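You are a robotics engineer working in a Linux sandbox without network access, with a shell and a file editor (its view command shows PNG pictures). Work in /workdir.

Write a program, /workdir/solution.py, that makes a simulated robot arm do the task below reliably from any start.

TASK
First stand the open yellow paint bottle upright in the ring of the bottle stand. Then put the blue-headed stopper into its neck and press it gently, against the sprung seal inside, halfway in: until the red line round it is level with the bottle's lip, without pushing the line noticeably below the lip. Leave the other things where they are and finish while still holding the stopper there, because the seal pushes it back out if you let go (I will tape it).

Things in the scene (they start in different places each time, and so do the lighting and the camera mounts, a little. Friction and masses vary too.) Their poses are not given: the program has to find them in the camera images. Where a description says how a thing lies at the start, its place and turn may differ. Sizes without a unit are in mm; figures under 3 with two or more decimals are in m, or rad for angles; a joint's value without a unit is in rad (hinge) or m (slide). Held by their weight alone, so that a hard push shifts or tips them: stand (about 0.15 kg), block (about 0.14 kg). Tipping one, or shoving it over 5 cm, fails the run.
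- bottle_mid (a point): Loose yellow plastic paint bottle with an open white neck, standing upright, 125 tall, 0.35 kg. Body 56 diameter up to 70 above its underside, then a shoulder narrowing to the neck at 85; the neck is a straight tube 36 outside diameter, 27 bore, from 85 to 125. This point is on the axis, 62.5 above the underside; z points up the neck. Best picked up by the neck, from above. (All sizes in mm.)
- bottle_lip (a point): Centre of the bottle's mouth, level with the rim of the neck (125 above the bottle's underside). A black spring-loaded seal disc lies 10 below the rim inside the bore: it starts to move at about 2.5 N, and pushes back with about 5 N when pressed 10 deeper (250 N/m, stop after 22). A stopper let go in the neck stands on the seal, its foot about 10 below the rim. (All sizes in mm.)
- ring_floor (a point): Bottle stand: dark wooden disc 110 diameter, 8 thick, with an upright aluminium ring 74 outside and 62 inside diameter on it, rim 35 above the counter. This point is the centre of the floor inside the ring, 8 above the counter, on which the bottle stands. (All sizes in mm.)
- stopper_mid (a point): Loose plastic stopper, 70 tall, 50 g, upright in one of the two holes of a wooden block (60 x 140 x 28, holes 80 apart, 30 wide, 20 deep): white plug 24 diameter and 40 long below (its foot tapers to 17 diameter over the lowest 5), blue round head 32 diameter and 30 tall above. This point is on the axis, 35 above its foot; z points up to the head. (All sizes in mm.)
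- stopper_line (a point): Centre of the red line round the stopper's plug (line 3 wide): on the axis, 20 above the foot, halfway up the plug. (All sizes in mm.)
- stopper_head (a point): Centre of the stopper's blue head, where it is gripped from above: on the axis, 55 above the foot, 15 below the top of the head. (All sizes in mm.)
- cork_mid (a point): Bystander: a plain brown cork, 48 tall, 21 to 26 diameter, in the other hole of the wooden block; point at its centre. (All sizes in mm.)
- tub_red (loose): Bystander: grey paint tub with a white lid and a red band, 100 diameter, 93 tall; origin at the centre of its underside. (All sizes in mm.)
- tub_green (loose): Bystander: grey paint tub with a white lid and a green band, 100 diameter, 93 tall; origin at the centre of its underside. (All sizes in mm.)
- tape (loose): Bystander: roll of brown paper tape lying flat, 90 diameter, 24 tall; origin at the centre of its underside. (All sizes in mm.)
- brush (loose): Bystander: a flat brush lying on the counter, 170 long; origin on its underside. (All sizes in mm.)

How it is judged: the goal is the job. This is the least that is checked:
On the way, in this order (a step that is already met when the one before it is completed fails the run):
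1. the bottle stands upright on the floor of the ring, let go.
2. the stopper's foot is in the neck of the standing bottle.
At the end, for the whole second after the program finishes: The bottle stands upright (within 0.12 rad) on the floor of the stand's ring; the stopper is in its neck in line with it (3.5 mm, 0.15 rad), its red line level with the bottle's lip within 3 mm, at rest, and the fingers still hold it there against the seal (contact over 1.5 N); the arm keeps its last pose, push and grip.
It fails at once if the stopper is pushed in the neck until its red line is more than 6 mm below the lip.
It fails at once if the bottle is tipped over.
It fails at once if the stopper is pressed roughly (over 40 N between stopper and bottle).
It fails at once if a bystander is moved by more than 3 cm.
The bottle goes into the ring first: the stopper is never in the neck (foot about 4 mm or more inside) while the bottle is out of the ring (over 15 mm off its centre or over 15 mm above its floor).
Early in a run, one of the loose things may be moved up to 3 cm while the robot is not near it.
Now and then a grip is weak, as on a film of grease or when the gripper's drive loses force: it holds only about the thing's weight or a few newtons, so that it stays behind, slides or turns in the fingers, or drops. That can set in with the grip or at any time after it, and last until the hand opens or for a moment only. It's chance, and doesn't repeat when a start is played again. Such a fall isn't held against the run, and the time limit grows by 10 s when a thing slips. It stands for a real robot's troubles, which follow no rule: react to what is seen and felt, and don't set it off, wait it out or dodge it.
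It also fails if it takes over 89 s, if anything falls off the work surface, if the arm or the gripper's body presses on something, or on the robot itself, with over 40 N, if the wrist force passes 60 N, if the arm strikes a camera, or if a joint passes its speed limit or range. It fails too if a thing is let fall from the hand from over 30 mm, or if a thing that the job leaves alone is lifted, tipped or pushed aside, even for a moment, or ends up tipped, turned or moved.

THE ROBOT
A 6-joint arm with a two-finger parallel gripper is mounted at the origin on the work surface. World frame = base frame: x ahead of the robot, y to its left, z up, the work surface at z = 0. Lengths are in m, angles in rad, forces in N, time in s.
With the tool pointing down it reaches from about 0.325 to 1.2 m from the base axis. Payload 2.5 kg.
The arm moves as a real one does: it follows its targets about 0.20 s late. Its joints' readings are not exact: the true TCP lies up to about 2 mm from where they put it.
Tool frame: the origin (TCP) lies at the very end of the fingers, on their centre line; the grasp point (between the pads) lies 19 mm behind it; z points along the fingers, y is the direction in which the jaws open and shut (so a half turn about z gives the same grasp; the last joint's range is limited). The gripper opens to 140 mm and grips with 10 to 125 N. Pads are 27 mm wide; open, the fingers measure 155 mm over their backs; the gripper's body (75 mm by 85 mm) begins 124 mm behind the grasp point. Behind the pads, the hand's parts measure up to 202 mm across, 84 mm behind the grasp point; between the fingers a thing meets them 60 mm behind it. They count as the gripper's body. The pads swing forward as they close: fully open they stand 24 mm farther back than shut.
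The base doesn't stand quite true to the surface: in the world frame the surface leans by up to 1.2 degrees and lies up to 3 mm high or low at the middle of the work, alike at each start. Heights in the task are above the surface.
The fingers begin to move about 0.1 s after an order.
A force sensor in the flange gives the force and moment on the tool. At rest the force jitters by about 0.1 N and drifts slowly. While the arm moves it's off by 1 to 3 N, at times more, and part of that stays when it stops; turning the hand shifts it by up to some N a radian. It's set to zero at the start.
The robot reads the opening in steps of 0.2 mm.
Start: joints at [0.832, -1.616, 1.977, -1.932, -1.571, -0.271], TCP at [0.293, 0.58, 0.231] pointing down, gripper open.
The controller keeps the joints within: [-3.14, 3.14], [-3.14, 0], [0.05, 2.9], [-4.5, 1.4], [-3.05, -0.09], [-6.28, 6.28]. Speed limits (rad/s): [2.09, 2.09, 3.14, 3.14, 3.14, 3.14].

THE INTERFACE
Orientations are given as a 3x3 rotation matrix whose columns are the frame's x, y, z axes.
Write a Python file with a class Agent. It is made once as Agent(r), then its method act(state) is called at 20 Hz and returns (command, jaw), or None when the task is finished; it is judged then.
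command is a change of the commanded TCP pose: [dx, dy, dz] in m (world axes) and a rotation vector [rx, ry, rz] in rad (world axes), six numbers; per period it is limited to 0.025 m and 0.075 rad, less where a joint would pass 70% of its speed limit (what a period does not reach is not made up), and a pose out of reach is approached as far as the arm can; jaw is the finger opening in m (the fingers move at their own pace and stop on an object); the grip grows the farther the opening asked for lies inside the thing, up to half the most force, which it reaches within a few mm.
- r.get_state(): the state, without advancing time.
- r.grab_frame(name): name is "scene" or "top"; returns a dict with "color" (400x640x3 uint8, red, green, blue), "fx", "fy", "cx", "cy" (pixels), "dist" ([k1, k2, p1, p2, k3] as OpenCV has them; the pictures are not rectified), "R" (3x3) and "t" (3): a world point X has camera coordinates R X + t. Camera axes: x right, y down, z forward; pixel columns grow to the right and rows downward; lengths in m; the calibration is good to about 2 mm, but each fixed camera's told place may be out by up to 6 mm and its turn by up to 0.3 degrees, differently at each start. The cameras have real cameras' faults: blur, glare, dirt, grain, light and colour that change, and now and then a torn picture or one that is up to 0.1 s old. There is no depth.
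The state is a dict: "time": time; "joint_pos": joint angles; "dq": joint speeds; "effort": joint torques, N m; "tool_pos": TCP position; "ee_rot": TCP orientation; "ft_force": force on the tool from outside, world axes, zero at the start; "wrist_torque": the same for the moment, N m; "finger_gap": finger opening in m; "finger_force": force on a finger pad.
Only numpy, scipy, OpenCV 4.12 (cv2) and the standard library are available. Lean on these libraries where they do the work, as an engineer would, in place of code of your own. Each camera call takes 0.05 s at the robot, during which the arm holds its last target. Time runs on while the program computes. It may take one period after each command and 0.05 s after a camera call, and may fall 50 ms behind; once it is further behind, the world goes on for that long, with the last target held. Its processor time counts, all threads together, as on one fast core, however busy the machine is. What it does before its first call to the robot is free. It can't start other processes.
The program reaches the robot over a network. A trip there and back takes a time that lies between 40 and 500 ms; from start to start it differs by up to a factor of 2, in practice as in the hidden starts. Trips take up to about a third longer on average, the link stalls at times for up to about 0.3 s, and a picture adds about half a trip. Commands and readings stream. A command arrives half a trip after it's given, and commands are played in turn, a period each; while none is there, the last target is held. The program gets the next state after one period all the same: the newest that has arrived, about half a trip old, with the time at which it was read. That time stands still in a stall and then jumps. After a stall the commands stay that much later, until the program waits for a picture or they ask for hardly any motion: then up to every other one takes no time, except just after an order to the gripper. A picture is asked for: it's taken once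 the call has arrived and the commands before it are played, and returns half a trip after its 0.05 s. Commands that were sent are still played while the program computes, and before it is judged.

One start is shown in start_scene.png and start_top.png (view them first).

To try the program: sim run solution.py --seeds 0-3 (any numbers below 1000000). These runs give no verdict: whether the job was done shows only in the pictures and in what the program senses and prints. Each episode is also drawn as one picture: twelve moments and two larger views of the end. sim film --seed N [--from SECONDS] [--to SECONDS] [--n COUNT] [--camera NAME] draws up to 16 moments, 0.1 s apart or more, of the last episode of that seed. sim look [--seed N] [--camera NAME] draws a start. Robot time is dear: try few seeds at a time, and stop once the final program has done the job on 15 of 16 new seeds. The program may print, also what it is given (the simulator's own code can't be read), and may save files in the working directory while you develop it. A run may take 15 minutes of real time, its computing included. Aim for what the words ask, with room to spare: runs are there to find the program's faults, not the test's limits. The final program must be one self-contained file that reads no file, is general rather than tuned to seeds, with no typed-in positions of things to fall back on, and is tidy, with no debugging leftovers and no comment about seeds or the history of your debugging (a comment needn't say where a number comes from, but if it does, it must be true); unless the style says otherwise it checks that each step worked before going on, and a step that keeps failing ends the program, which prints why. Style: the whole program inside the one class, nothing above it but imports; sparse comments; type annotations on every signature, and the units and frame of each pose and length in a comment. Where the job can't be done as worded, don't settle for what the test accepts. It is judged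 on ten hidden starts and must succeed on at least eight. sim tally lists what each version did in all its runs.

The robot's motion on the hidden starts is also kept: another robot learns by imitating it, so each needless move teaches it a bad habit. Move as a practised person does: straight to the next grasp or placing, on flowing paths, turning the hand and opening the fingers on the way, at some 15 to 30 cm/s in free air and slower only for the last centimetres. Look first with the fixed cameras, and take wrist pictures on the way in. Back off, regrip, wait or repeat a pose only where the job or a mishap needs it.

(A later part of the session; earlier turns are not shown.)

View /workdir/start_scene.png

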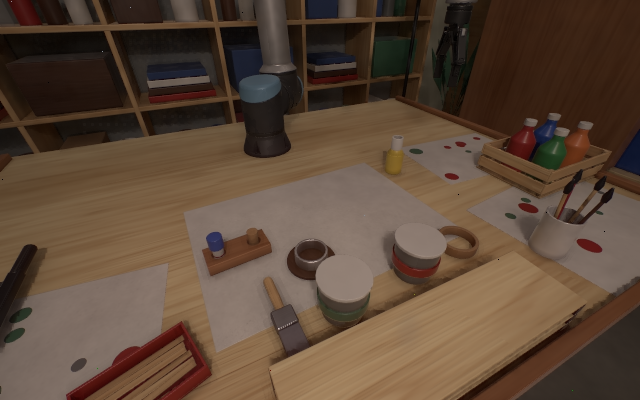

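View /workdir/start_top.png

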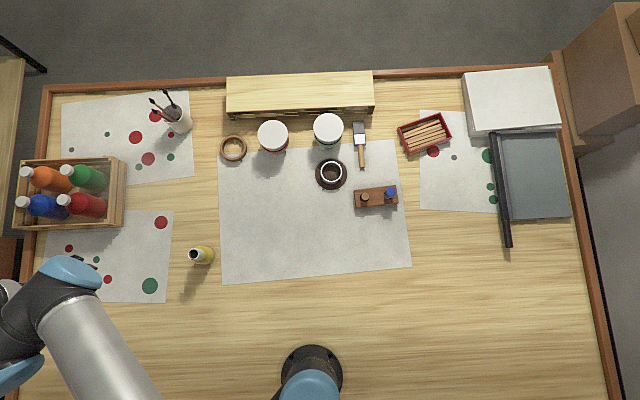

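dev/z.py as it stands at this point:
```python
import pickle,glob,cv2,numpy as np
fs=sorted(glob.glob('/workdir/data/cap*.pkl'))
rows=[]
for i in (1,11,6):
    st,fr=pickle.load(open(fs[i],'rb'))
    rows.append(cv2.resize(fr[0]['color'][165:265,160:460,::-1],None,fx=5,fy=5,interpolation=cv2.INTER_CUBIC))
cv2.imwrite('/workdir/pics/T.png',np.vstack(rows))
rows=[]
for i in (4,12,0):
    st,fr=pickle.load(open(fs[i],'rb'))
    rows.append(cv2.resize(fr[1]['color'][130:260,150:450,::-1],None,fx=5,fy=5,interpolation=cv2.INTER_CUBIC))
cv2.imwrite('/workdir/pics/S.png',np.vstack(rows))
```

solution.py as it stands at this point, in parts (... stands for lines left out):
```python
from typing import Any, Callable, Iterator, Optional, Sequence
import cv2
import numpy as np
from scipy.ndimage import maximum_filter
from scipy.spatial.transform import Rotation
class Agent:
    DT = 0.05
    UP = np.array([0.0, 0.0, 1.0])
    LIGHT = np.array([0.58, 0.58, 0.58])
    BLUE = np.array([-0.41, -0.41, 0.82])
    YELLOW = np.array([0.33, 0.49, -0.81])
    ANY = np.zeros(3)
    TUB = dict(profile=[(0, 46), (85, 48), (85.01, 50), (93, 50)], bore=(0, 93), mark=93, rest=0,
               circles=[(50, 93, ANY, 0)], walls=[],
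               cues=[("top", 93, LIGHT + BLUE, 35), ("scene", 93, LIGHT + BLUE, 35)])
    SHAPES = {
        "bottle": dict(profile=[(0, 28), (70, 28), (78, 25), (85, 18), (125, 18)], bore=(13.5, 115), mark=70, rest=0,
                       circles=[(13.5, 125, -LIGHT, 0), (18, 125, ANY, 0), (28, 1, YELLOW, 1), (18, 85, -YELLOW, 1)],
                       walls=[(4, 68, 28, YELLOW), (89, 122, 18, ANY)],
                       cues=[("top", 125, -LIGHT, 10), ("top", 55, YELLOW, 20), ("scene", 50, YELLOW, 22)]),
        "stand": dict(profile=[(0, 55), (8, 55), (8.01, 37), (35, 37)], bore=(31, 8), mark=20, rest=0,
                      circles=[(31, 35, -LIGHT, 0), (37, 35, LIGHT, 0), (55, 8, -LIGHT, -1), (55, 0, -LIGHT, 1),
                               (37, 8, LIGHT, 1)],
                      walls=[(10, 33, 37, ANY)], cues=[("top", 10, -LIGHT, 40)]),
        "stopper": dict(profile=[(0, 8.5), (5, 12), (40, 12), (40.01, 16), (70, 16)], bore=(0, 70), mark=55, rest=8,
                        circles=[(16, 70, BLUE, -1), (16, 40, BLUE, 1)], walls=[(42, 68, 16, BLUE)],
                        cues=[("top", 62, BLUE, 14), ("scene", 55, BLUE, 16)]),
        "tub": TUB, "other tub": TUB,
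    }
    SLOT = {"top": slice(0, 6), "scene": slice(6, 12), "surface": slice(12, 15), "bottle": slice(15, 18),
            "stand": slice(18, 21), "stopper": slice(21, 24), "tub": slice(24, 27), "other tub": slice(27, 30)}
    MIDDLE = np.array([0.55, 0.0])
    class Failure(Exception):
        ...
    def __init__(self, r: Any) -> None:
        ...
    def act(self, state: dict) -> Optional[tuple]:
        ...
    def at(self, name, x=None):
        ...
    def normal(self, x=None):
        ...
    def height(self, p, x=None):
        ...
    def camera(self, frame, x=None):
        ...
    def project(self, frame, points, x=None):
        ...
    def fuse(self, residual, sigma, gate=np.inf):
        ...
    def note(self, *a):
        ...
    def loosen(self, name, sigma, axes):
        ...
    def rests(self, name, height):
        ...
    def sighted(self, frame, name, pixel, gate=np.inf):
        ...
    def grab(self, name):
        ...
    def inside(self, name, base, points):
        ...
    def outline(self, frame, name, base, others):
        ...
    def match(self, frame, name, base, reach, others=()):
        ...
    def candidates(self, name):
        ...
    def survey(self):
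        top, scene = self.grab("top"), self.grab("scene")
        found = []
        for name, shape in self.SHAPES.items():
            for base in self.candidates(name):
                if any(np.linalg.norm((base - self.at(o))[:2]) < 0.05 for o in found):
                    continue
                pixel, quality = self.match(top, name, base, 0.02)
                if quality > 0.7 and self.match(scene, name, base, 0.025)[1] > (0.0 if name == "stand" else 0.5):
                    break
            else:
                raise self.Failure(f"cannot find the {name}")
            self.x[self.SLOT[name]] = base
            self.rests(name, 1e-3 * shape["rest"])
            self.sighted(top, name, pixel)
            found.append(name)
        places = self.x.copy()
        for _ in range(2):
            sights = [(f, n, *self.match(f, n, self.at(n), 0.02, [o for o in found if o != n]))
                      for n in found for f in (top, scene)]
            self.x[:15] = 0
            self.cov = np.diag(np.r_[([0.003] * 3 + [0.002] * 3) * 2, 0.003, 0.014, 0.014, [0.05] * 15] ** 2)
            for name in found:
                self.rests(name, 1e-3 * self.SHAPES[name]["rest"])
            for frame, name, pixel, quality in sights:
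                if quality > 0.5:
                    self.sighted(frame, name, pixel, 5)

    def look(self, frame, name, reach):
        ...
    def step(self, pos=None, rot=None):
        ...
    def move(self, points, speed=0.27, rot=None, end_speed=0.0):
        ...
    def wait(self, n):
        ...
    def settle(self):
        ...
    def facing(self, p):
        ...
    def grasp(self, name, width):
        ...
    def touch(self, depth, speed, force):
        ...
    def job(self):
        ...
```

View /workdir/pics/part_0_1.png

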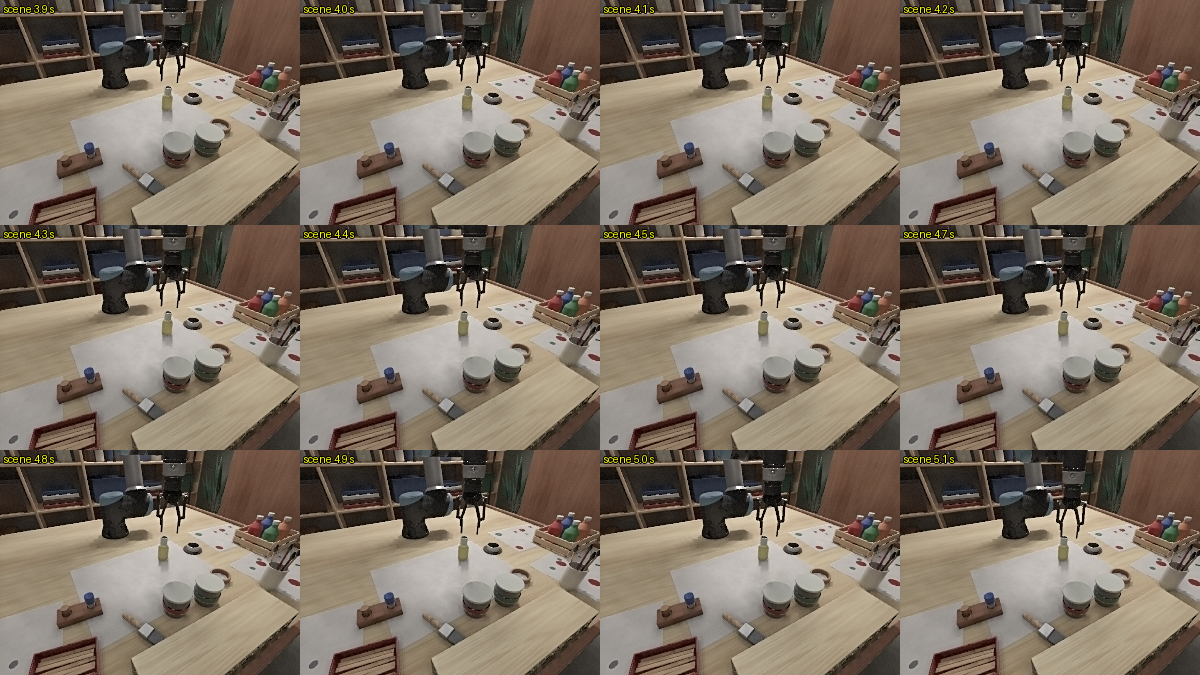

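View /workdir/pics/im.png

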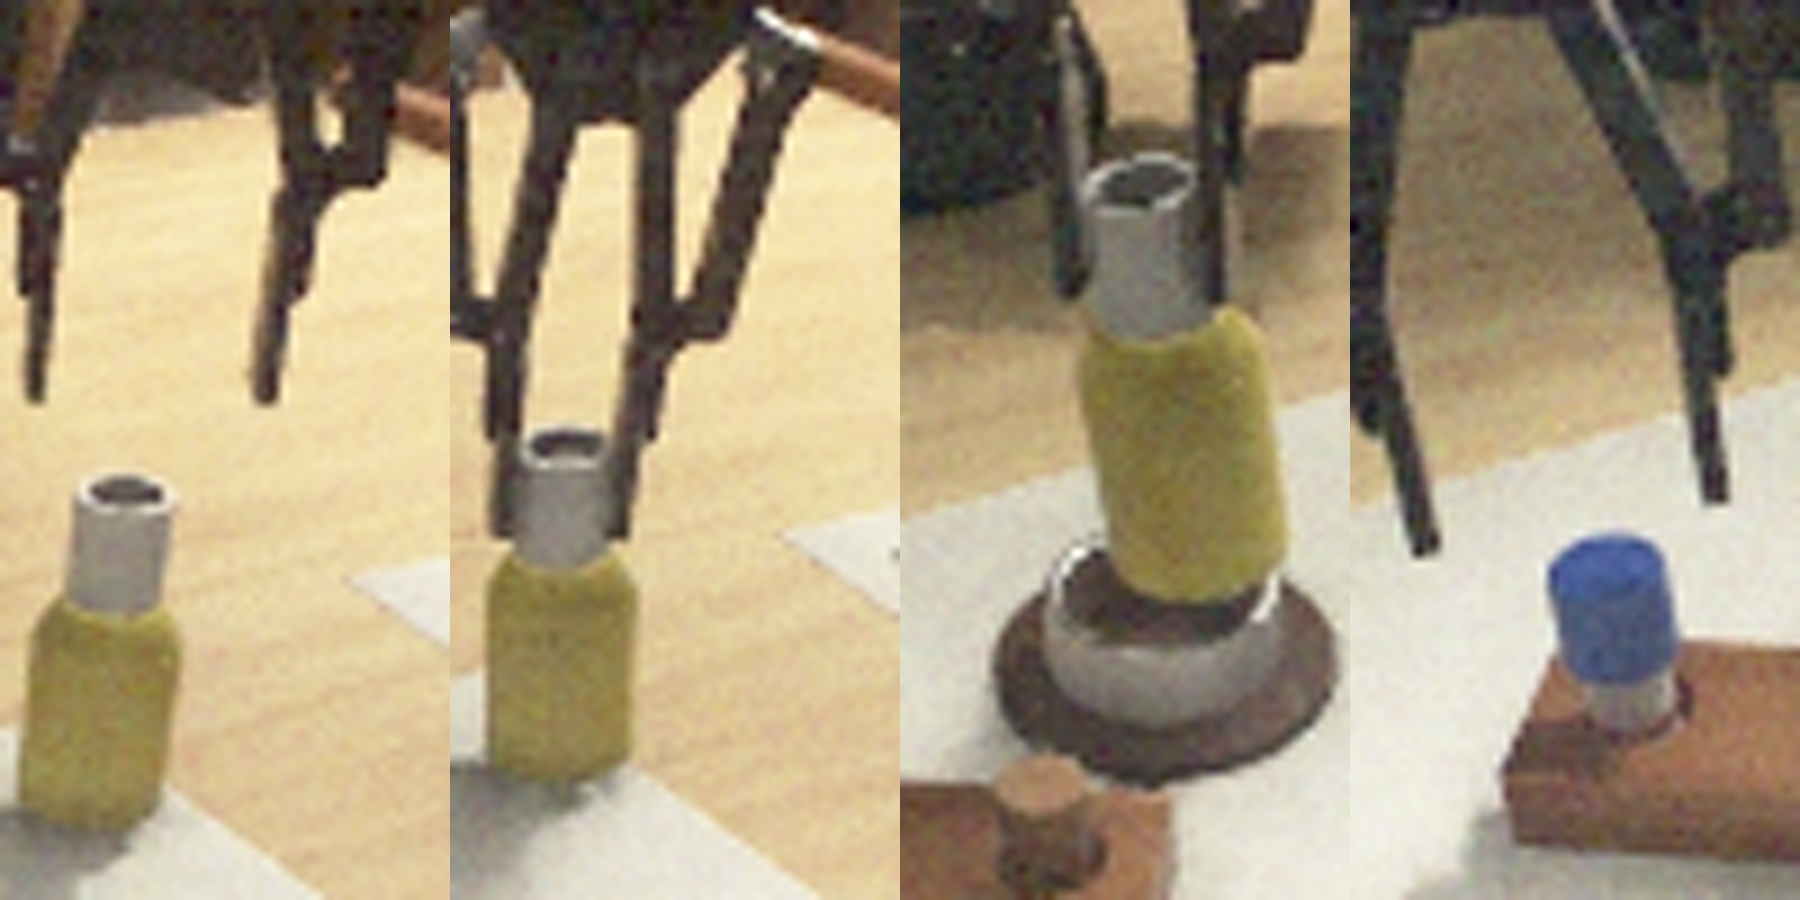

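```bash
cd /workdir; cat > solution.py <<'E'
from itertools import product
from typing import Any, Callable, Generator, Optional, Sequence

import cv2
import numpy as np
from scipy.ndimage import maximum_filter
from scipy.spatial.transform import Rotation


class Agent:
    """Stands the bottle in the ring, then presses the stopper into its neck up to the red line.

    Positions and directions are in the world frame; lengths in m, angles in rad, forces in N and times in s,
    except where a comment says mm or pixels. One Kalman filter holds the places of the things together with the
    errors of the cameras and the lean of the surface. The job is a generator that yields one command a period.
    """

    Command = tuple[np.ndarray, float]  # change of the TCP pose (m, rad, world axes), finger opening (m)
    Steps = Generator[Command, None, Any]
    Edges = tuple[np.ndarray, np.ndarray, np.ndarray, np.ndarray]  # pixels, inward normals, tints, pixels/rad of lean

    DT = 0.05
    TRIES = 4
    SPEED = 0.27  # m/s in free air
    LEAD = 0.0022  # m that the target may run ahead of the stiff arm where a hard contact can come
    SHIFT = 0.04  # m searched round a thing, which may have been moved
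    FLOOR, RIM = 0.008, 0.035  # m above the surface: the ring's floor and rim
    LIP = 0.125  # m above the bottle's underside
    SEAL, LINE = 0.010, 0.020  # m of the stopper's foot below the lip: touching the seal, red line level
    PRELOAD, SPRING = 2.5, 250.0  # N, N/m of the seal
    # m: diameter gripped, finger opening on the way in, TCP below the thing's mark
    GRIPS = {"bottle": (0.036, 0.116, 0.013), "stopper": (0.032, 0.100, 0.015)}

    # Directions in RGB space in which the colour changes on crossing an edge inwards.
    LIGHT = np.array([0.58, 0.58, 0.58])
    BLUE = np.array([-0.41, -0.41, 0.82])
    YELLOW = np.array([0.33, 0.49, -0.81])
    RED = np.array([0.3, -0.7, -0.6])
    ANY = np.zeros(3)

    # Solids of revolution, in mm in the thing's frame (origin in the underside, z up the axis).
    # mark: z of the point that is tracked; rest: height of the underside above the surface at the start;
    # profile: (z, radius); bore: (radius, z of its floor); cues: (camera, z, tint, radius) of blobs to search for;
    # circles: (radius, z, tint, 1 near half / -1 far half / 0 all); walls: (z from, z to, radius, tint).
    TUB = dict(mark=93, rest=0, profile=[(0, 46), (85, 48), (85.1, 50), (93, 50)], bore=(0, 93),
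               cues=[("top", 93, LIGHT + BLUE, 35), ("scene", 93, LIGHT + BLUE, 35)],
               circles=[(50, 93, ANY, 0)], walls=[])
    SHAPES = {
        "bottle": dict(mark=105, rest=0, profile=[(0, 28), (70, 28), (78, 25), (85, 18), (125, 18)], bore=(13.5, 115),
                       cues=[("top", 125, -LIGHT, 10), ("top", 55, YELLOW, 20), ("scene", 50, YELLOW, 22)],
                       circles=[(13.5, 125, -LIGHT, 0), (18, 125, ANY, 0), (28, 1, YELLOW, 1), (18, 85, -YELLOW, 1)],
                       walls=[(4, 68, 28, YELLOW), (89, 122, 18, ANY)],
                       held=dict(circles=[(13.5, 125, -LIGHT, 0), (28, 1, YELLOW, 1), (18, 85, -YELLOW, 1)],
                                 walls=[(4, 68, 28, YELLOW)])),
        "stand": dict(mark=20, rest=0, profile=[(0, 55), (8, 55), (8.1, 37), (35, 37)], bore=(31, 8),
                      cues=[("top", 10, -LIGHT, 40)],
                      circles=[(31, 35, -LIGHT, 0), (37, 35, LIGHT, 0), (37, 8, LIGHT, 1), (55, 8, -LIGHT, -1),
                               (55, 0, -LIGHT, 1)],
                      walls=[(10, 33, 37, ANY)]),
        "stopper": dict(mark=55, rest=8, profile=[(0, 8.5), (5, 12), (40, 12), (40.1, 16), (70, 16)], bore=(0, 70),
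                        cues=[("top", 62, BLUE, 14), ("scene", 55, BLUE, 16)],
                        circles=[(16, 70, BLUE, -1), (16, 40, BLUE, 1)], walls=[(42, 68, 16, BLUE)],
                        held=dict(circles=[(16, 70, BLUE, -1), (16, 40, BLUE, 1), (12, 17.5, RED, 1),
                                           (12, 22.5, -RED, 1)],
                                  walls=[(42, 68, 16, BLUE), (6, 32, 12, ANY)])),
        "tub": TUB,
        "other tub": TUB,
    }

    # The filter's state: each camera's error (shift in m, turn in rad, world axes), the surface (height in m
    # at MIDDLE, slopes along x and y) and each thing's mark (m, world frame).
    SLOT = {"top": slice(0, 6), "scene": slice(6, 12), "surface": slice(12, 15), "bottle": slice(15, 18),
            "stand": slice(18, 21), "stopper": slice(21, 24), "tub": slice(24, 27), "other tub": slice(27, 30)}
    PRIOR = np.diag(np.r_[([0.003] * 3 + [0.002] * 3) * 2, 0.003, 0.014, 0.014, [0.05] * 15] ** 2)
    MIDDLE = np.array([0.55, 0.0])  # m, world x and y
    CELL = 0.005
    CELLS = np.stack(np.mgrid[0.28:0.92:CELL, -0.54:0.58:CELL], -1)  # m, world x and y of the area searched

    class Mishap(Exception):
        """A step went wrong and can be tried again."""

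    class Failure(Exception):
        """The job cannot be finished."""

    def __init__(self, r: Any) -> None:
        cv2.setNumThreads(1)
        self.r = r
        self.x, self.cov = np.zeros(len(self.PRIOR)), self.PRIOR.copy()
        self.frames: dict[str, dict] = {}
        self.forces: list[np.ndarray] = []
        self.held: Optional[str] = None
        self.hang = np.array([0.0, 0.0, 1.0])  # axis of the held thing, world frame
        self.grip_gap = 0.0  # m, finger opening on the held thing
        self.source = np.zeros(3)  # m, world frame: where the held thing's mark was picked up
        self.state = r.get_state()
        # The commanded TCP pose (world frame) and finger opening (m).
        self.pos, self.rot = np.array(self.state["tool_pos"]), Rotation.from_matrix(self.state["ee_rot"])
        self.jaw = self.state["finger_gap"]
        self.steps = self.job()

    def act(self, state: dict) -> Optional[Command]:
        self.state = state
        self.forces.append(np.array(state["ft_force"]))
        try:
            return next(self.steps, None)
        except self.Failure as why:
            print(f"Stopped: {why}.")
            return None

    # ---- The job

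    def job(self) -> Steps:
        self.survey()
        for name, stage in (("bottle", self.stand_bottle), ("stopper", self.press_stopper)):
            for attempt in range(self.TRIES):
                try:
                    if attempt and not self.held:
                        yield from self.find_again(name)
                    yield from stage(attempt)
                    break
                except self.Mishap as why:
                    print(f"Mishap at {self.state['time']:.1f} s: {why}.")
            else:
                raise self.Failure(f"the {name} is not in place after {self.TRIES} tries")
        print("Done: the bottle stands in the ring and the stopper is held with its line at the lip.")

    def stand_bottle(self, attempt: int) -> Steps:
        if not self.held:
            if self.in_ring():
                return
            yield from self.pick("bottle")
            yield from self.carry_bottle()
        yield from self.align("stand", self.RIM, attempt)
        idle = self.push(5)
        yield from self.lower(self.RIM + 0.003, 0.06)
        if (yield from self.feel(self.RIM - 0.002, idle + 5)):
            yield from self.lower(self.RIM + 0.015, 0.06)
            raise self.Mishap("the bottle met the ring's rim")
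        yield from self.lower(self.FLOOR + 0.0025, 0.06)
        if (yield from self.feel(self.FLOOR - 0.005, idle + 4)):
            self.rests("bottle", self.FLOOR)
        else:
            self.loosen("bottle", 0.01, self.up())
            self.rests("bottle", self.FLOOR)
        yield from self.release(self.GRIPS["stopper"][1])
        self.observe(["bottle"], optional=["stopper"])
        if not self.in_ring():
            raise self.Mishap("the bottle is not in the ring")

    def carry_bottle(self) -> Steps:
        start, goal, up = self.foot("bottle"), self.foot("stand"), self.up()
        way = np.linspace(start, goal, 50)[:, :2]
        height = self.RIM + 0.035  # m of the underside above the surface
        for name, radius in (("tub", 0.11), ("other tub", 0.11), ("stopper", 0.14)):
            if np.linalg.norm(way - self.at(name)[:2], axis=1).min() < radius:
                height = 0.12
        yield from self.carry([start + height * up, goal + height * up, goal + (self.RIM + 0.018) * up])

    def press_stopper(self, attempt: int) -> Steps:
        lip = self.FLOOR + self.LIP  # m above the surface
        if not self.held:
            yield from self.pick("stopper")
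            if self.height(self.foot("stopper")) > lip - 2 * self.SEAL:
                yield from self.lower(lip - 0.004, 0.04)
            else:
                yield from self.carry_stopper()
        yield from self.align("bottle", lip, attempt)
        idle = self.push(5)
        if self.height(self.foot("stopper")) > lip:
            yield from self.lower(lip + 0.002, 0.06)
        idle = yield from self.press(idle)
        yield from self.settle(0.0006)
        yield from self.wait(4)
        pressed = self.foot("stopper")
        self.observe(["stopper"])
        yield from self.wait(3)
        slid = (self.foot("stopper") - pressed) @ self.up()
        force = self.push(5) - idle
        wanted = self.PRELOAD + self.SPRING * (self.LINE - self.SEAL)
        self.note("final", slid, force, self.height(self.foot("stopper")))
        if abs(slid) > 0.0015 or force < wanted - 1.2:
            # Unload the seal before letting go, so that it does not throw the stopper out.
            yield from self.lower(lip - self.SEAL + 0.001, 0.03)
            yield from self.settle(0.0006)
            yield from self.release(0.06)
            raise self.Mishap(f"the stopper slid {1e3 * slid:.1f} mm in the fingers, pressed with {force:.1f} N")

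    def carry_stopper(self) -> Steps:
        start, up = self.foot("stopper"), self.up()
        lip = self.foot("bottle") + self.LIP * up
        back = start - lip - (start - lip) @ up * up
        back *= max(0.3, 0.06 / np.linalg.norm(back))
        yield from self.carry([start + 0.08 * up, lip + back + 0.03 * up, lip + 0.035 * up, lip + 0.016 * up])

    def press(self, idle: float) -> Steps:
        """Pushes the stopper in to its line, measured from where the seal is felt. Returns the force's zero."""
        up = self.up()
        lip = self.foot("bottle") + self.LIP * up
        seals = self.SEAL + np.linspace(-0.004, 0.004, 41)  # m below the lip as seen
        depths, forces = [], []
        seal, zero = self.SEAL, idle
        while (depth := (lip - self.foot("stopper")) @ up) < (goal := seal + self.LINE - self.SEAL) - 1e-5:
            lead = self.lead()
            room = (self.LEAD if depth - lead < 0.005 else 2 * self.LEAD) - lead
            yield self.step(self.pos - np.clip(room, 0, min(0.011 * self.DT, goal - depth)) * up)
            depths.append((lip - self.foot("stopper")) @ up - self.lead())
            forces.append(self.push(1))
            if forces[-1] - idle > (7 if depths[-1] < 0.006 else 12):
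                yield from self.back_off()
                yield from self.lower(self.FLOOR + self.LIP + 0.012, 0.06)
                raise self.Mishap("the stopper caught on the neck")
            past = np.array(depths) - seals[:, None]
            errors = np.array(forces) - np.clip(past / 0.0004, 0, 1) * (self.PRELOAD + self.SPRING * past)
            zeros = np.median(errors, axis=1)
            cost = np.abs(errors - zeros[:, None]).sum(1) / 0.4 + ((seals - self.SEAL) / 0.002) ** 2
            seal, zero = seals[np.argmin(cost)], zeros[np.argmin(cost)]
        self.note("seal", seal, zero - idle)
        return zero

    def pick(self, name: str) -> Steps:
        width, opening, below = self.GRIPS[name]
        up = self.up()
        goal = self.at(name) - below * up
        if np.linalg.norm(goal - self.pos) > 0.02:
            # The open fingers pass over the bottle and come down round the thing, wherever it may have been moved.
            rise = self.FLOOR + self.LIP + 0.025 - self.height(self.pos)
            way = [self.pos + rise * up] if rise > 0.015 else []
            self.jaw = opening
            yield from self.move(way + [goal + 0.07 * up, goal], self.SPEED, self.facing(goal))
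        yield from self.settle(0.0015)
        self.observe([name], fingers=True)
        yield from self.move([self.at(name) - below * up], 0.08, jaw=width + 0.012)
        # Closing slowly keeps the thing from being knocked askew between the pads.
        while self.jaw > width - 0.008:
            self.jaw -= 0.045 * self.DT
            yield self.step()
        for _ in range(20):
            if self.state["finger_force"] > 30 or self.state["finger_gap"] < width - 0.005:
                break
            yield self.step()
        self.grip_gap = self.state["finger_gap"]
        if abs(self.grip_gap - width) > 0.005:
            yield from self.release(opening)
            raise self.Mishap(f"the fingers missed the {name}")
        across = self.rot.as_matrix()[:, 1]
        self.loosen(name, 0.002, across)
        self.fuse(lambda x: across @ (self.at(name, x) - self.pos), 0.0005)
        self.held, self.hang, self.source = name, self.up(), self.at(name)

    def carry(self, way: list[np.ndarray]) -> Steps:
        """Takes the held thing's underside through the points, turning to keep it in the scene camera's view."""
        rot = self.facing(way[-1])
        reach = self.pos - self.foot(self.held)
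        points = [p + reach for p in way[:-2]] + [p + (rot * self.rot.inv()).apply(reach) for p in way[-2:]]
        yield from self.move(points, self.SPEED, rot)
        self.loosen(self.held, 0.0007, np.eye(3))

    def align(self, target: str, height: float, attempt: int) -> Steps:
        """Looks, then brings the held thing upright and in line with the target, whose mouth is at that height."""
        yield from self.settle(0.0012)
        self.observe([target, self.held])
        up = self.up()
        turn = np.cross(self.hang, up)
        turn = Rotation.from_rotvec(turn if np.linalg.norm(turn) > 0.025 else np.zeros(3))
        foot = self.foot(self.held)
        level = self.height(foot)
        goal = self.foot(target) + (min(level, max(height + 0.006, level - 0.008)) - self.height(self.foot(target))) * up
        if level > height:
            # The camera is least sure along its line of sight, so further tries search that way.
            goal += (0.0, 0.0, 0.003, -0.003)[attempt] * self.rot.as_matrix()[:, 0]
        self.note("align", (goal - foot) * 1e3, np.degrees(np.cross(self.hang, up)))
        yield from self.move([goal + turn.apply(self.pos - foot)], 0.08, turn * self.rot, end_speed=0.03)

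    def release(self, opening: float) -> Steps:
        name, self.held, self.jaw = self.held, None, opening
        if name:
            self.loosen(name, 0.0006, np.eye(3))
        yield from self.wait(5)

    def in_ring(self) -> bool:
        off = self.foot("bottle") - self.foot("stand") - self.FLOOR * self.up()
        return bool(np.linalg.norm(off) < 0.007)

    def find_again(self, name: str) -> Steps:
        """Looks for a thing that left the hand: where it was going, where it came from, then anywhere."""
        yield from self.wait(8)
        mark, rest = (1e-3 * self.SHAPES[name][key] for key in ("mark", "rest"))
        seat = (("stand", self.FLOOR) if name == "bottle" else ("bottle", self.FLOOR + self.LIP - self.SEAL))
        for _ in range(3):
            frame = self.grab("scene")
            guesses = [(self.at(seat[0]), seat[1], 0.008), (self.source, rest, 0.02)]
            guesses += [(p, 0.0, 0.02) for p in self.candidates(name, ["scene"])[:4]]
            for place, height, reach in guesses:
                self.x[self.SLOT[name]] = place + (height + mark - self.height(place)) * self.up()
                pixel, _, quality = self.match_thing(frame, name, reach)
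                if quality > 0.6:
                    self.loosen(name, 0.03, np.eye(3))
                    self.rests(name, height)
                    self.sighted(frame, name, pixel)
                    return
        raise self.Failure(f"the {name} left the hand and is not standing anywhere in view")

    # ---- Motion

    def step(self, pos: Optional[np.ndarray] = None, rot: Optional[Rotation] = None) -> Command:
        """The command that takes the target to this TCP pose (world frame); a held thing goes along."""
        if self.held and self.state["finger_gap"] < self.GRIPS[self.held][0] - 0.006:
            name, self.held = self.held, None
            raise self.Mishap(f"the {name} slipped out of the fingers")
        pos = self.pos if pos is None else pos
        rot = self.rot if rot is None else rot
        turn = rot * self.rot.inv()
        if self.held:
            self.x[self.SLOT[self.held]] = pos + turn.apply(self.at(self.held) - self.pos)
            self.hang = turn.apply(self.hang)
        command = np.r_[pos - self.pos, turn.as_rotvec()]
        self.pos, self.rot = pos, rot
        return command, self.jaw

    def move(self, points: list[np.ndarray], speed: float, rot: Optional[Rotation] = None,
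             jaw: Optional[float] = None, end_speed: float = 0.0) -> Steps:
        """Moves the TCP through the points with rounded corners, turning and moving the fingers on the way."""
        corners, path = [self.pos, *points], [self.pos]
        t = np.linspace(0, 1, 12)[:, None]
        for a, b, c in zip(corners, corners[1:], corners[2:]):
            p, q = (b + (e - b) * min(0.5, 0.04 / (np.linalg.norm(e - b) + 1e-9)) for e in (a, c))
            path.extend((1 - t) ** 2 * p + 2 * t * (1 - t) * b + t ** 2 * q)
        path = np.array(path + corners[-1:])
        along = np.r_[0, np.cumsum(np.linalg.norm(np.diff(path, axis=0), axis=1) + 1e-9)]
        start, start_jaw = self.rot, self.jaw
        turn = np.zeros(3) if rot is None else (rot * start.inv()).as_rotvec()
        speed = min(speed, 0.85 * along[-1] / (np.linalg.norm(turn) + 1e-9))
        s = v = 0.0
        while s < along[-1]:
            braking = np.sqrt(end_speed ** 2 + 2 * 0.4 * (along[-1] - s)) - 0.01
            v = min(speed, v + 0.6 * self.DT, max(braking, 0.01))
            s = min(s + v * self.DT, along[-1])
            share = s / along[-1]
            if jaw is not None:
                self.jaw = start_jaw + (jaw - start_jaw) * share ** 2
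            yield self.step(np.array([np.interp(s, along, c) for c in path.T]),
                            Rotation.from_rotvec(turn * share ** 2 * (3 - 2 * share)) * start)

    def lower(self, height: float, speed: float) -> Steps:
        """Moves the held thing's underside straight to this height above the surface."""
        yield from self.move([self.pos + (height - self.height(self.foot(self.held))) * self.up()], speed)

    def feel(self, height: float, force: float) -> Steps:
        """Creeps down until the held thing's underside is at this height; True if the force stopped it first."""
        for _ in range(100):
            if self.push(1) > force:
                yield from self.back_off()
                return True
            if self.height(self.foot(self.held)) + self.lead() < height:
                return False
            yield self.step(self.pos - np.clip(self.LEAD - self.lead(), 0, 0.01 * self.DT) * self.up())
        raise self.Failure("the arm does not follow its target")

    def back_off(self) -> Steps:
        yield self.step(self.pos + self.lead() * self.up())

    def settle(self, tolerance: float) -> Steps:
        for _ in range(60):
            if np.linalg.norm(self.state["tool_pos"] - self.pos) < tolerance:
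                return
            yield self.step()
        raise self.Failure("the arm does not reach its target")

    def wait(self, periods: int) -> Steps:
        for _ in range(periods):
            yield self.step()

    def lead(self) -> float:
        """How far the target is below the TCP, m."""
        return float((self.state["tool_pos"] - self.pos) @ self.up())

    def push(self, periods: int) -> float:
        """The upward force on the tool, averaged over the last periods, N."""
        return float(np.mean(self.forces[-periods:], axis=0) @ self.up())

    def facing(self, point: np.ndarray) -> Rotation:
        """The tool square to the surface, turned so that the scene camera sees between the fingers at this point."""
        z = -self.up()
        y = np.cross(z, self.camera(self.frames["scene"])[1] - point)
        y *= np.copysign(1 / np.linalg.norm(y), y @ self.rot.as_matrix()[:, 1])
        return Rotation.from_matrix(np.column_stack([np.cross(y, z), y, z]))

    # ---- The estimate (x, where given, stands in for the filter's state)

    def at(self, name: str, x: Optional[np.ndarray] = None) -> np.ndarray:
        return (self.x if x is None else x)[self.SLOT[name]].copy()

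    def up(self, x: Optional[np.ndarray] = None) -> np.ndarray:
        normal = np.append(-self.at("surface", x)[1:], 1.0)
        return normal / np.linalg.norm(normal)

    def axis(self, name: str) -> np.ndarray:
        return self.hang if name == self.held else self.up()

    def foot(self, name: str, x: Optional[np.ndarray] = None) -> np.ndarray:
        """The centre of a thing's underside."""
        return self.at(name, x) - 1e-3 * self.SHAPES[name]["mark"] * self.axis(name)

    def height(self, point: np.ndarray, x: Optional[np.ndarray] = None) -> float:
        """A point's height above the surface."""
        surface = self.at("surface", x)
        return float(point[2] - surface[0] - surface[1:] @ (point[:2] - self.MIDDLE))

    def fuse(self, residual: Callable[[np.ndarray], Any], sigma: float, gate: float = np.inf) -> bool:
        """Kalman update towards residual(x) = 0; refused if it is off by more than gate standard deviations."""
        error = np.atleast_1d(residual(self.x))
        slope = np.array([residual(self.x + d) - error for d in 1e-6 * np.eye(len(self.x))]).T / 1e-6
        weight = np.linalg.inv(slope @ self.cov @ slope.T + sigma ** 2 * np.eye(len(error)))
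        self.note("fuse", error * (1e3 if len(error) == 1 else 1), round(float(np.sqrt(error @ weight @ error)), 1))
        if error @ weight @ error > gate ** 2:
            return False
        gain = self.cov @ slope.T @ weight
        self.x = self.x - gain @ error
        cov = self.cov - gain @ slope @ self.cov
        self.cov = (cov + cov.T) / 2
        return True

    def note(self, *a): pass

    def loosen(self, name: str, sigma: float, directions: np.ndarray) -> None:
        directions = np.atleast_2d(directions)
        self.cov[self.SLOT[name], self.SLOT[name]] += sigma ** 2 * directions.T @ directions

    def rests(self, name: str, height: float) -> None:
        self.fuse(lambda x: self.height(self.foot(name, x), x) - height, 0.0003)

    def sighted(self, frame: dict, name: str, pixel: np.ndarray, gate: float = np.inf) -> bool:
        return self.fuse(lambda x: self.project(frame, self.at(name, x), x) - pixel, 0.2, gate)

    # ---- Vision

    def survey(self) -> None:
        """Finds everything in both cameras, which also sets them against each other and gives the surface."""
        for tries_left in reversed(range(self.TRIES)):
            frames = [self.grab("top"), self.grab("scene")]
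            self.x, self.cov = np.zeros(len(self.PRIOR)), self.PRIOR.copy()
            found: list[str] = []
            for name in self.SHAPES:
                if self.detect(name, found):
                    found.append(name)
            if len(found) < len(self.SHAPES):
                continue
            for _ in range(2):
                sights = [(f, name, *self.match_thing(f, name, 0.025)) for name in found for f in frames]
                self.x[:self.SLOT["surface"].stop], self.cov = 0.0, self.PRIOR.copy()
                for name in found:
                    self.rests(name, 1e-3 * self.SHAPES[name]["rest"])
                agree = [self.sighted(f, name, pixel, 4) for f, name, pixel, _, quality in sights if quality > 0.5]
            if all(agree) or not tries_left:
                return
        raise self.Failure("cannot find the " + ", ".join(name for name in self.SHAPES if name not in found))

    def detect(self, name: str, found: list[str]) -> bool:
        top, scene = self.frames["top"], self.frames["scene"]
        for place in self.candidates(name, ["top", "scene"]):
            if any(np.linalg.norm((place - self.at(other))[:2]) < 0.05 for other in found):
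                continue
            self.x[self.SLOT[name]] = place
            pixel, _, quality = self.match_thing(top, name, 0.02)
            # The low stand can be hidden from the scene camera, and nothing else looks like it from above.
            if quality > 0.65 and (name == "stand" or self.match_thing(scene, name, 0.025)[2] > 0.5):
                self.rests(name, 1e-3 * self.SHAPES[name]["rest"])
                return self.sighted(top, name, pixel)
        self.x[self.SLOT[name]] = 0.0
        return False

    def observe(self, names: Sequence[str], optional: Sequence[str] = (), fingers: bool = False) -> None:
        """Updates the things from a scene picture. A surprise is believed only if a second picture shows it too."""
        pending = {name: np.full(2, np.inf) for name in (*names, *optional)}
        for _ in range(self.TRIES):
            frame = self.grab("scene")
            for name, before in list(pending.items()):
                pixel, lean, quality = self.match_thing(frame, name, self.SHIFT)
                if quality < 0.45:
                    continue
                if np.linalg.norm(pixel - before) < 1.0:
                    tool = self.rot.as_matrix().T
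                    self.loosen(name, 0.02, tool[1:] if name == self.held else tool[:2])
                    self.sighted(frame, name, pixel)
                elif not self.sighted(frame, name, pixel, 3.5):
                    pending[name] = pixel
                    continue
                if name == self.held:
                    self.hang = Rotation.from_rotvec(lean * self.rot.as_matrix()[:, 0]).apply(self.hang)
                del pending[name]
            fingers = fingers and not self.sight_fingers(frame)
            if not any(name in names or np.isfinite(pixel).all() for name, pixel in pending.items()):
                return
        missing = [name for name in names if name in pending]
        if missing:
            raise self.Mishap(f"the {missing[0]} is not seen where it should be")

    def sight_fingers(self, frame: dict) -> bool:
        """Ties the scene camera to the arm by the outlines of the open fingers' tips."""
        half = self.state["finger_gap"] / 2
        back = 0.1 - np.sqrt(0.1 ** 2 - (half - 0.005) ** 2)  # m: the pads swing back on their links as they open
        tcp, tool = self.state["tool_pos"], self.state["ee_rot"]
        pixels, normals = [], []
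        for side in (-1, 1):
            # A pad's corners, m in the tool frame; the odd ones are where it joins the finger.
            box = np.array(list(product((-0.0135, 0.0135), (side * half, side * (half + 0.0075)),
                                        (-back, -back - 0.032))))
            corners = self.project(frame, tcp + box @ tool.T)
            hull = cv2.convexHull(corners.astype(np.float32), returnPoints=False).ravel()
            for i, j in zip(hull, np.roll(hull, 1)):
                if i % 2 and j % 2:
                    continue
                run = corners[j] - corners[i]
                count = int(np.linalg.norm(run) + 0.5)
                normal = run[::-1] * [1, -1] / np.linalg.norm(run)
                pixels += [corners[i] + run * (k + 0.5) / count for k in range(count)]
                normals += [normal * np.sign(normal @ (corners.mean(0) - corners[i]))] * count
        edges = np.array(pixels), np.array(normals), np.tile(-self.LIGHT, (len(pixels), 1)), np.zeros((len(pixels), 2))
        shift, _, quality = self.match(frame, edges, self.span(frame, tcp, 0.015), [0.0])
        self.note("match", frame, "fingers", edges[0] + shift, shift, quality)
        pixel = self.project(frame, tcp) + shift
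        return quality > 0.45 and self.fuse(lambda x: (self.project(frame, tcp, x) - pixel) * [1, 0.5], 0.25, 4)

    def grab(self, name: str) -> dict:
        frame = dict(self.r.grab_frame(name), name=name)
        self.state = self.r.get_state()
        frame["image"] = cv2.GaussianBlur(frame["color"].astype(np.float32), (0, 0), 0.7)
        frame["slopes"] = [cv2.Sobel(frame["image"], -1, dx, 1 - dx, scale=1 / 8) for dx in (1, 0)]
        self.frames[name] = frame
        return frame

    def camera(self, frame: dict, x: Optional[np.ndarray] = None) -> tuple[np.ndarray, np.ndarray]:
        """The corrected rotation from world to camera axes, and the camera's place."""
        error = self.at(frame["name"], x)
        return frame["R"] @ cv2.Rodrigues(error[3:])[0], error[:3] - frame["R"].T @ frame["t"]

    def project(self, frame: dict, points: np.ndarray, x: Optional[np.ndarray] = None) -> np.ndarray:
        """World points to pixels."""
        rot, eye = self.camera(frame, x)
        lens = np.array([[frame["fx"], 0, frame["cx"]], [0, frame["fy"], frame["cy"]], [0, 0, 1]])
        local = (points.reshape(-1, 3) - eye) @ rot.T
        pixels = cv2.projectPoints(local, np.zeros(3), np.zeros(3), lens, np.asarray(frame["dist"], float))[0]
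        return pixels.reshape(*points.shape[:-1], 2)

    def span(self, frame: dict, point: np.ndarray, length: float) -> float:
        """The pixels that a length at this point covers."""
        rot, eye = self.camera(frame)
        return float(length * frame["fx"] / (rot[2] @ (point - eye)))

    def candidates(self, name: str, cameras: Sequence[str]) -> list[np.ndarray]:
        """Likely places of a standing thing's mark, best first, from blobs of its colours."""
        shape, votes = self.SHAPES[name], 0.0
        for camera, z, tint, radius in shape["cues"]:
            if camera not in cameras:
                continue
            frame, coarse = self.frames[camera], self.CELLS[::4, ::4]
            points = np.dstack([coarse, np.full(coarse.shape[:2], 1e-3 * (shape["rest"] + z))])
            rows, columns = np.indices(self.CELLS.shape[:2], np.float32) / 4
            where = cv2.remap(self.project(frame, points).astype(np.float32), columns, rows, cv2.INTER_LINEAR,
                              borderMode=cv2.BORDER_REPLICATE)
            plan = cv2.remap(frame["image"], where, None, cv2.INTER_LINEAR, borderMode=cv2.BORDER_REPLICATE) @ tint
            blur = 1e-3 * radius / self.CELL / 1.6
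            blobs = cv2.GaussianBlur(plan, (0, 0), blur) - cv2.GaussianBlur(plan, (0, 0), 2 * blur)
            votes = votes + np.log1p(np.maximum(maximum_filter(blobs, 3), 0))
        votes = cv2.GaussianBlur(votes, (0, 0), 1)
        peaks = votes == maximum_filter(votes, 9)
        best = self.CELLS[peaks][np.argsort(-votes[peaks])[:12]]
        return [np.append(xy, 1e-3 * (shape["rest"] + shape["mark"])) for xy in best]

    def inside(self, name: str, points: np.ndarray) -> np.ndarray:
        shape = self.SHAPES[name]
        offsets = 1e3 * (points - self.foot(name))  # mm
        z = offsets @ self.axis(name)
        radius = np.sqrt(np.maximum((offsets ** 2).sum(-1) - z ** 2, 0))
        outer = np.interp(z, *np.transpose(shape["profile"]), left=0, right=0)
        return (radius < outer - 0.1) & ((radius > shape["bore"][0] + 0.1) | (z < shape["bore"][1]))

    def outline(self, frame: dict, name: str) -> Edges:
        """The edges that the camera should see of a thing at its estimated place, about a pixel apart."""
        shape = self.SHAPES[name]["held"] if name == self.held else self.SHAPES[name]
        foot, axis, eye = self.foot(name), self.axis(name), self.camera(frame)[1]
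        view = (eye - foot) / np.linalg.norm(eye - foot)
        side = np.cross(axis, view)
        slant = np.linalg.norm(side)
        side /= slant
        front = np.cross(side, axis)
        pitch = 1 / self.span(frame, foot, 1e-3)  # mm a pixel
        rows = []  # point, direction along the edge, outward direction, tint
        for radius, z, tint, half in shape["circles"]:
            a = np.linspace(0, 2 * np.pi, 4 * int(np.pi * radius / pitch / 2 + 1), endpoint=False)[:, None]
            out, along = np.cos(a) * front + np.sin(a) * side, np.cos(a) * side - np.sin(a) * front
            circle = np.stack(np.broadcast_arrays(foot + 1e-3 * (z * axis + radius * out), along, out, tint), 1)
            rows.append(circle[half * np.cos(a[:, 0]) > -1e-6])
        for (low, high, radius, tint), out in product(shape["walls"], (side, -side)):
            z = np.arange(low, high, pitch / slant)[:, None]
            rows.append(np.stack(np.broadcast_arrays(foot + 1e-3 * (z * axis + radius * out), axis, out, tint), 1))
        rows = np.vstack(rows)
        rays = rows[:, :1] + view * np.geomspace(0.002, 0.3, 40)[:, None]
        hidden = np.any([self.inside(other, rays).any(1) for other in self.SHAPES], axis=0)
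        if hidden.mean() > 0.85:
            return (np.zeros((0, 2)),) * 4
        points, along, out, tints = rows[~hidden].transpose(1, 0, 2)
        swing = np.cross(self.rot.as_matrix()[:, 0], points - self.at(name))
        pixels = self.project(frame, points)
        along, out, swing = ((self.project(frame, points + 1e-4 * d) - pixels) / 1e-4 for d in (along, out, swing))
        normals = along[:, ::-1] * [1, -1]
        normals *= (-np.sign((normals * out).sum(1)) / np.linalg.norm(normals, axis=1))[:, None]
        return pixels, normals, tints, swing

    def match_thing(self, frame: dict, name: str, reach: float) -> tuple[np.ndarray, float, float]:
        """The pixel of a thing's mark, a held thing's extra lean about the tool's x axis, and the fit's quality."""
        edges = self.outline(frame, name)
        if not len(edges[0]):
            return np.zeros(2), 0.0, 0.0
        leans = np.linspace(-0.1, 0.1, 9) if name == self.held else [0.0]
        shift, lean, quality = self.match(frame, edges, self.span(frame, self.at(name), reach), leans)
        self.note("match", frame, name, edges[0] + shift + lean * edges[3], np.r_[shift, np.degrees(lean)], quality)
        return self.project(frame, self.at(name)) + shift, lean, quality

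    def match(self, frame: dict, edges: Edges, reach: float, leans: Sequence[float]) -> tuple[np.ndarray, float, float]:
        """The shift (pixels, up to reach) and lean that best lay the edges on the picture, and the share found."""
        pixels, normals, tints, swing = (e.astype(np.float32) for e in edges)
        any_tint = ~tints.any(1)
        shift, lean, leans = np.zeros(2), 0.0, np.array(leans)
        for half, pitch, spread in ((np.ceil(reach), 1.0, [0.0]), (1.5, 0.5, leans), (0.4, 0.2, leans / 5),
                                    (0.15, 0.05, [0.0])):
            offsets = np.arange(-half, half + pitch / 2, pitch)
            tries = (np.array(list(product(offsets, offsets, spread))) + [*shift, lean]).astype(np.float32)
            where = pixels + tries[:, None, :2] + tries[:, None, 2:] * swing
            gx, gy = (cv2.remap(g, where, None, cv2.INTER_LINEAR if pitch > 0.3 else cv2.INTER_CUBIC)
                      for g in frame["slopes"])
            across, along = (np.where(any_tint, np.sqrt(np.einsum("tnc,tnc->tn", g, g)),
                                      np.einsum("tnc,nc->tn", g, tints))
                             for g in (gx * normals[:, :1] + gy * normals[:, 1:],
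                                       gx * normals[:, 1:] - gy * normals[:, :1]))
            # The wide search counts edges of the right direction; the fine ones climb to their crests.
            score = across / np.sqrt(across ** 2 + along ** 2 + 16) if pitch == 1.0 else np.arcsinh(across / 4)
            best = np.argmax(score.mean(1))
            shift, lean = tries[best, :2].astype(float), float(tries[best, 2])
        return shift, lean, float(np.mean(across[best] > np.maximum(1.5, 2 * np.abs(along[best]))))
E
cat > dev/off.py <<'E'
import sys,pickle,glob,time,numpy as np
sys.path.insert(0,'/workdir')
from solution import Agent
np.set_printoptions(precision=1,suppress=True,linewidth=220)
class R:
    def __init__(s,st,fr,k): s.st=st; s.fr=fr; s.i=k; s.n=0
    def get_state(s): return s.st
    def grab_frame(s,n):
        f=s.fr[s.i%len(s.fr)]; s.i+=1; s.n+=1; return f
class A(Agent):
    def note(s,*a): s.N.append(a)
D=[]
for j,fn in enumerate(sorted(glob.glob('/workdir/data/cap*.pkl'))):
    st,fr=pickle.load(open(fn,'rb')); X=[]
    for k in (0,2):
        r=R(st,fr,k); a=A(r); a.N=[]; t=time.process_time()
        try: a.survey()
        except Exception as e: print('FAIL',e)
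        X.append(a.x)
        if k==0 or r.n>2: print(j,r.n,'%.2f'%(time.process_time()-t),a.x[12:15]*[1e3,57.3,57.3],a.x[15:24]*1e3,'q',np.array([n[-1]*100 for n in a.N if n[0]=='match'][-10:]).astype(int),'m',np.array([n[-1] for n in a.N if n[0]=='fuse'][-10:]))
    D.append((X[1]-X[0])[15:24]*1e3)
print(np.array(D))
E
python3 dev/off.py
```

```text
0 2 0.28 [ 2.1 -0.4  0.8] [ 543.   237.5  110.6  489.5    8.8   22.6  516.7 -154.    63.1] q [ 89  83 100  76 100 100 100  84 100  90] m [0.1 1.8 0.  0.6 0.  0.9 0.  1.  0.  1.6]
1 2 0.26 [-0.8 -0.5  0.5] [ 440.8  139.1  106.2  442.6  324.3   22.5  603.2 -291.3   59.4] q [ 92  80  96  68 100 100 100  80 100  88] m [0.1 0.9 0.1 1.6 0.2 2.8 0.  0.4 0.  0.3]
2 2 0.27 [ 0.8 -0.5  0.4] [ 458.3  299.1  108.7  484.8  -54.    21.   456.6 -355.4   62.6] q [ 85  79 100  75 100 100 100  87  93  86] m [0.1 0.8 0.  1.1 0.  1.7 0.  0.4 0.  2.7]
3 2 0.28 [ 4.7 -0.7  0.7] [ 349.1  248.7  115.3  425.2  -48.3   25.5  479.2 -192.2   66.3] q [ 90  70 100  76 100  98 100  93 100  96] m [0.1 2.8 0.  0.6 0.  1.9 0.  0.1 0.  0.1]
4 2 0.28 [ 3.  -0.5  0.5] [ 571.3   82.7  108.6  440.3  265.9   26.   503.5 -266.9   64.1] q [ 91  85  97  65 100  96  96  85 100  96] m [0.  1.4 0.1 1.1 0.1 1.4 0.1 2.6 0.  1.9]
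5 4 0.52 [ 1.2 -0.8  0.3] [ 517.9  153.2  107.5  385.1  251.8   24.9  413.4 -185.2   65. ] q [ 93  83  96  67 100 100 100  97 100  86] m [0.  0.8 0.1 3.9 0.  0.2 0.1 2.1 0.  1.4]
6 2 0.29 [ 1.3 -0.6  0.5] [ 557.8  422.7  110.1  464.7  -27.8   22.   468.  -275.    62.7] q [ 93  65 100  83 100  98 100  90 100  99] m [0.  1.2 0.  0.1 0.  0.1 0.  1.3 0.  0.4]
7 2 0.27 [ 0.7 -0.8  0.2] [ 444.5  189.8  107.9  604.1   27.3   20.3  556.8 -294.4   62.5] q [ 95  86 100  77 100 100 100  97  98  85] m [0.  1.6 0.1 2.5 0.  0.3 0.  1.7 0.  1.3]
8 2 0.27 [ 2.8 -0.5  0.9] [ 592.9  318.7  112.3  567.     7.3   22.8  413.5 -195.7   64.1] q [ 82  57 100  80 100 100 100  84 100  88] m [0.2 2.5 0.  1.1 0.  0.9 0.  1.2 0.  0.2]
9 2 0.27 [ 1.8 -0.4  0.5] [ 684.7   41.7  106.3  538.5  248.4   23.8  504.7 -271.9   62.9] q [ 93  84  98  73 100 100 100 100 100 100] m [0.  1.  0.  0.7 0.  0.3 0.1 3.  0.  2.2]
10 2 0.27 [-0.5 -0.5  0.3] [ 548.1  344.5  106.7  489.1  -20.6   19.7  503.7 -338.8   60.9] q [ 96  78 100  79 100  95 100  93 100  89] m [0.  0.3 0.  1.2 0.  1.  0.  1.5 0.  1.4]
11 2 0.26 [ 1.1 -0.8  0.2] [ 424.7  -41.5  107.9  440.5  124.5   22.9  483.3 -329.7   63.7] q [ 95  81 100  73 100 100 100  85 100  86] m [0.  0.7 0.1 1.1 0.1 2.8 0.  0.4 0.  0.3]
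12 2 0.27 [-1.1 -1.1  0. ] [ 403.1  348.6  106.6  488.8   53.6   20.   529.9 -123.2   62.3] q [ 94  80 100  80 100 100 100  72 100  97] m [0.1 1.1 0.  1.7 0.  0.8 0.1 1.6 0.  0.8]
13 2 0.28 [ 0.5 -0.8  0.5] [ 500.3  254.1  108.3  615.3  -12.4   19.6  508.2 -232.    62.1] q [ 96  83  99  71 100 100 100  86 100  81] m [0.1 1.  0.  0.5 0.  0.2 0.  1.4 0.  0.9]
14 2 0.27 [ 2.4 -0.2  0.1] [ 563.1   89.7  107.8  491.6  195.8   22.9  510.1 -212.    65.2] q [ 90  84  99  68 100  95 100  88 100  93] m [0.1 1.5 0.1 3.1 0.  0.5 0.  1.4 0.  1. ]
15 2 0.27 [ 0.  -0.9  0.4] [ 415.9  349.6  109.7  625.4  146.7   19.9  524.2 -121.7   62.7] q [ 93  72  96  72 100 100 100  94 100  93] m [0.1 1.1 0.  0.9 0.  0.7 0.  0.4 0.  1.9]
[[ 0.   0.2 -0.2  0.3 -0.1  0.   0.4 -0.   0.1]
 [-0.1 -0.   0.1 -0.2  0.   0.1 -0.1 -0.  -0.1]
 [ 0.2  0.  -0.1  0.1  0.   0.1  0.3  0.2  0.2]
 [ 0.   0.1 -0.4  0.1 -0.1 -0.2  0.   0.2 -0.2]
 [ 0.1  0.   0.  -0.   0.1  0.   0.   0.1  0.1]
 [ 0.   0.   0.   0.   0.   0.   0.   0.   0. ]
 [ 0.2 -0.1 -0.2 -0.2  0.1 -0.1 -0.1  0.  -0. ]
 [ 0.  -0.   0.   0.1  0.  -0.  -0.1 -0.  -0. ]
 [-0.5 -0.1 -0.1  0.  -0.2  0.   0.1 -0.4  0.1]
 [ 0.1 -0.  -0.2  0.  -0.1  0.1 -0.   0.  -0. ]
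 [ 0.1 -0.1  0.   0.1  0.1  0.1  0.1 -0.1  0.2]
 [-0.   0.   0.   0.   0.2 -0.  -0.1  0.1  0.1]
 [ 0.   0.   0.2  0.   0.   0.   0.   0.1 -0.1]
 [-0.2  0.4 -0.8 -0.2  0.5 -0.3  0.1  0.2  0.1]
 [-0.6  0.8 -1.5 -0.8  1.3 -1.6 -0.8  0.4 -0.6]
 [ 0.   0.1 -0.3 -0.   0.1 -0.1  0.1  0.1  0.1]]
```

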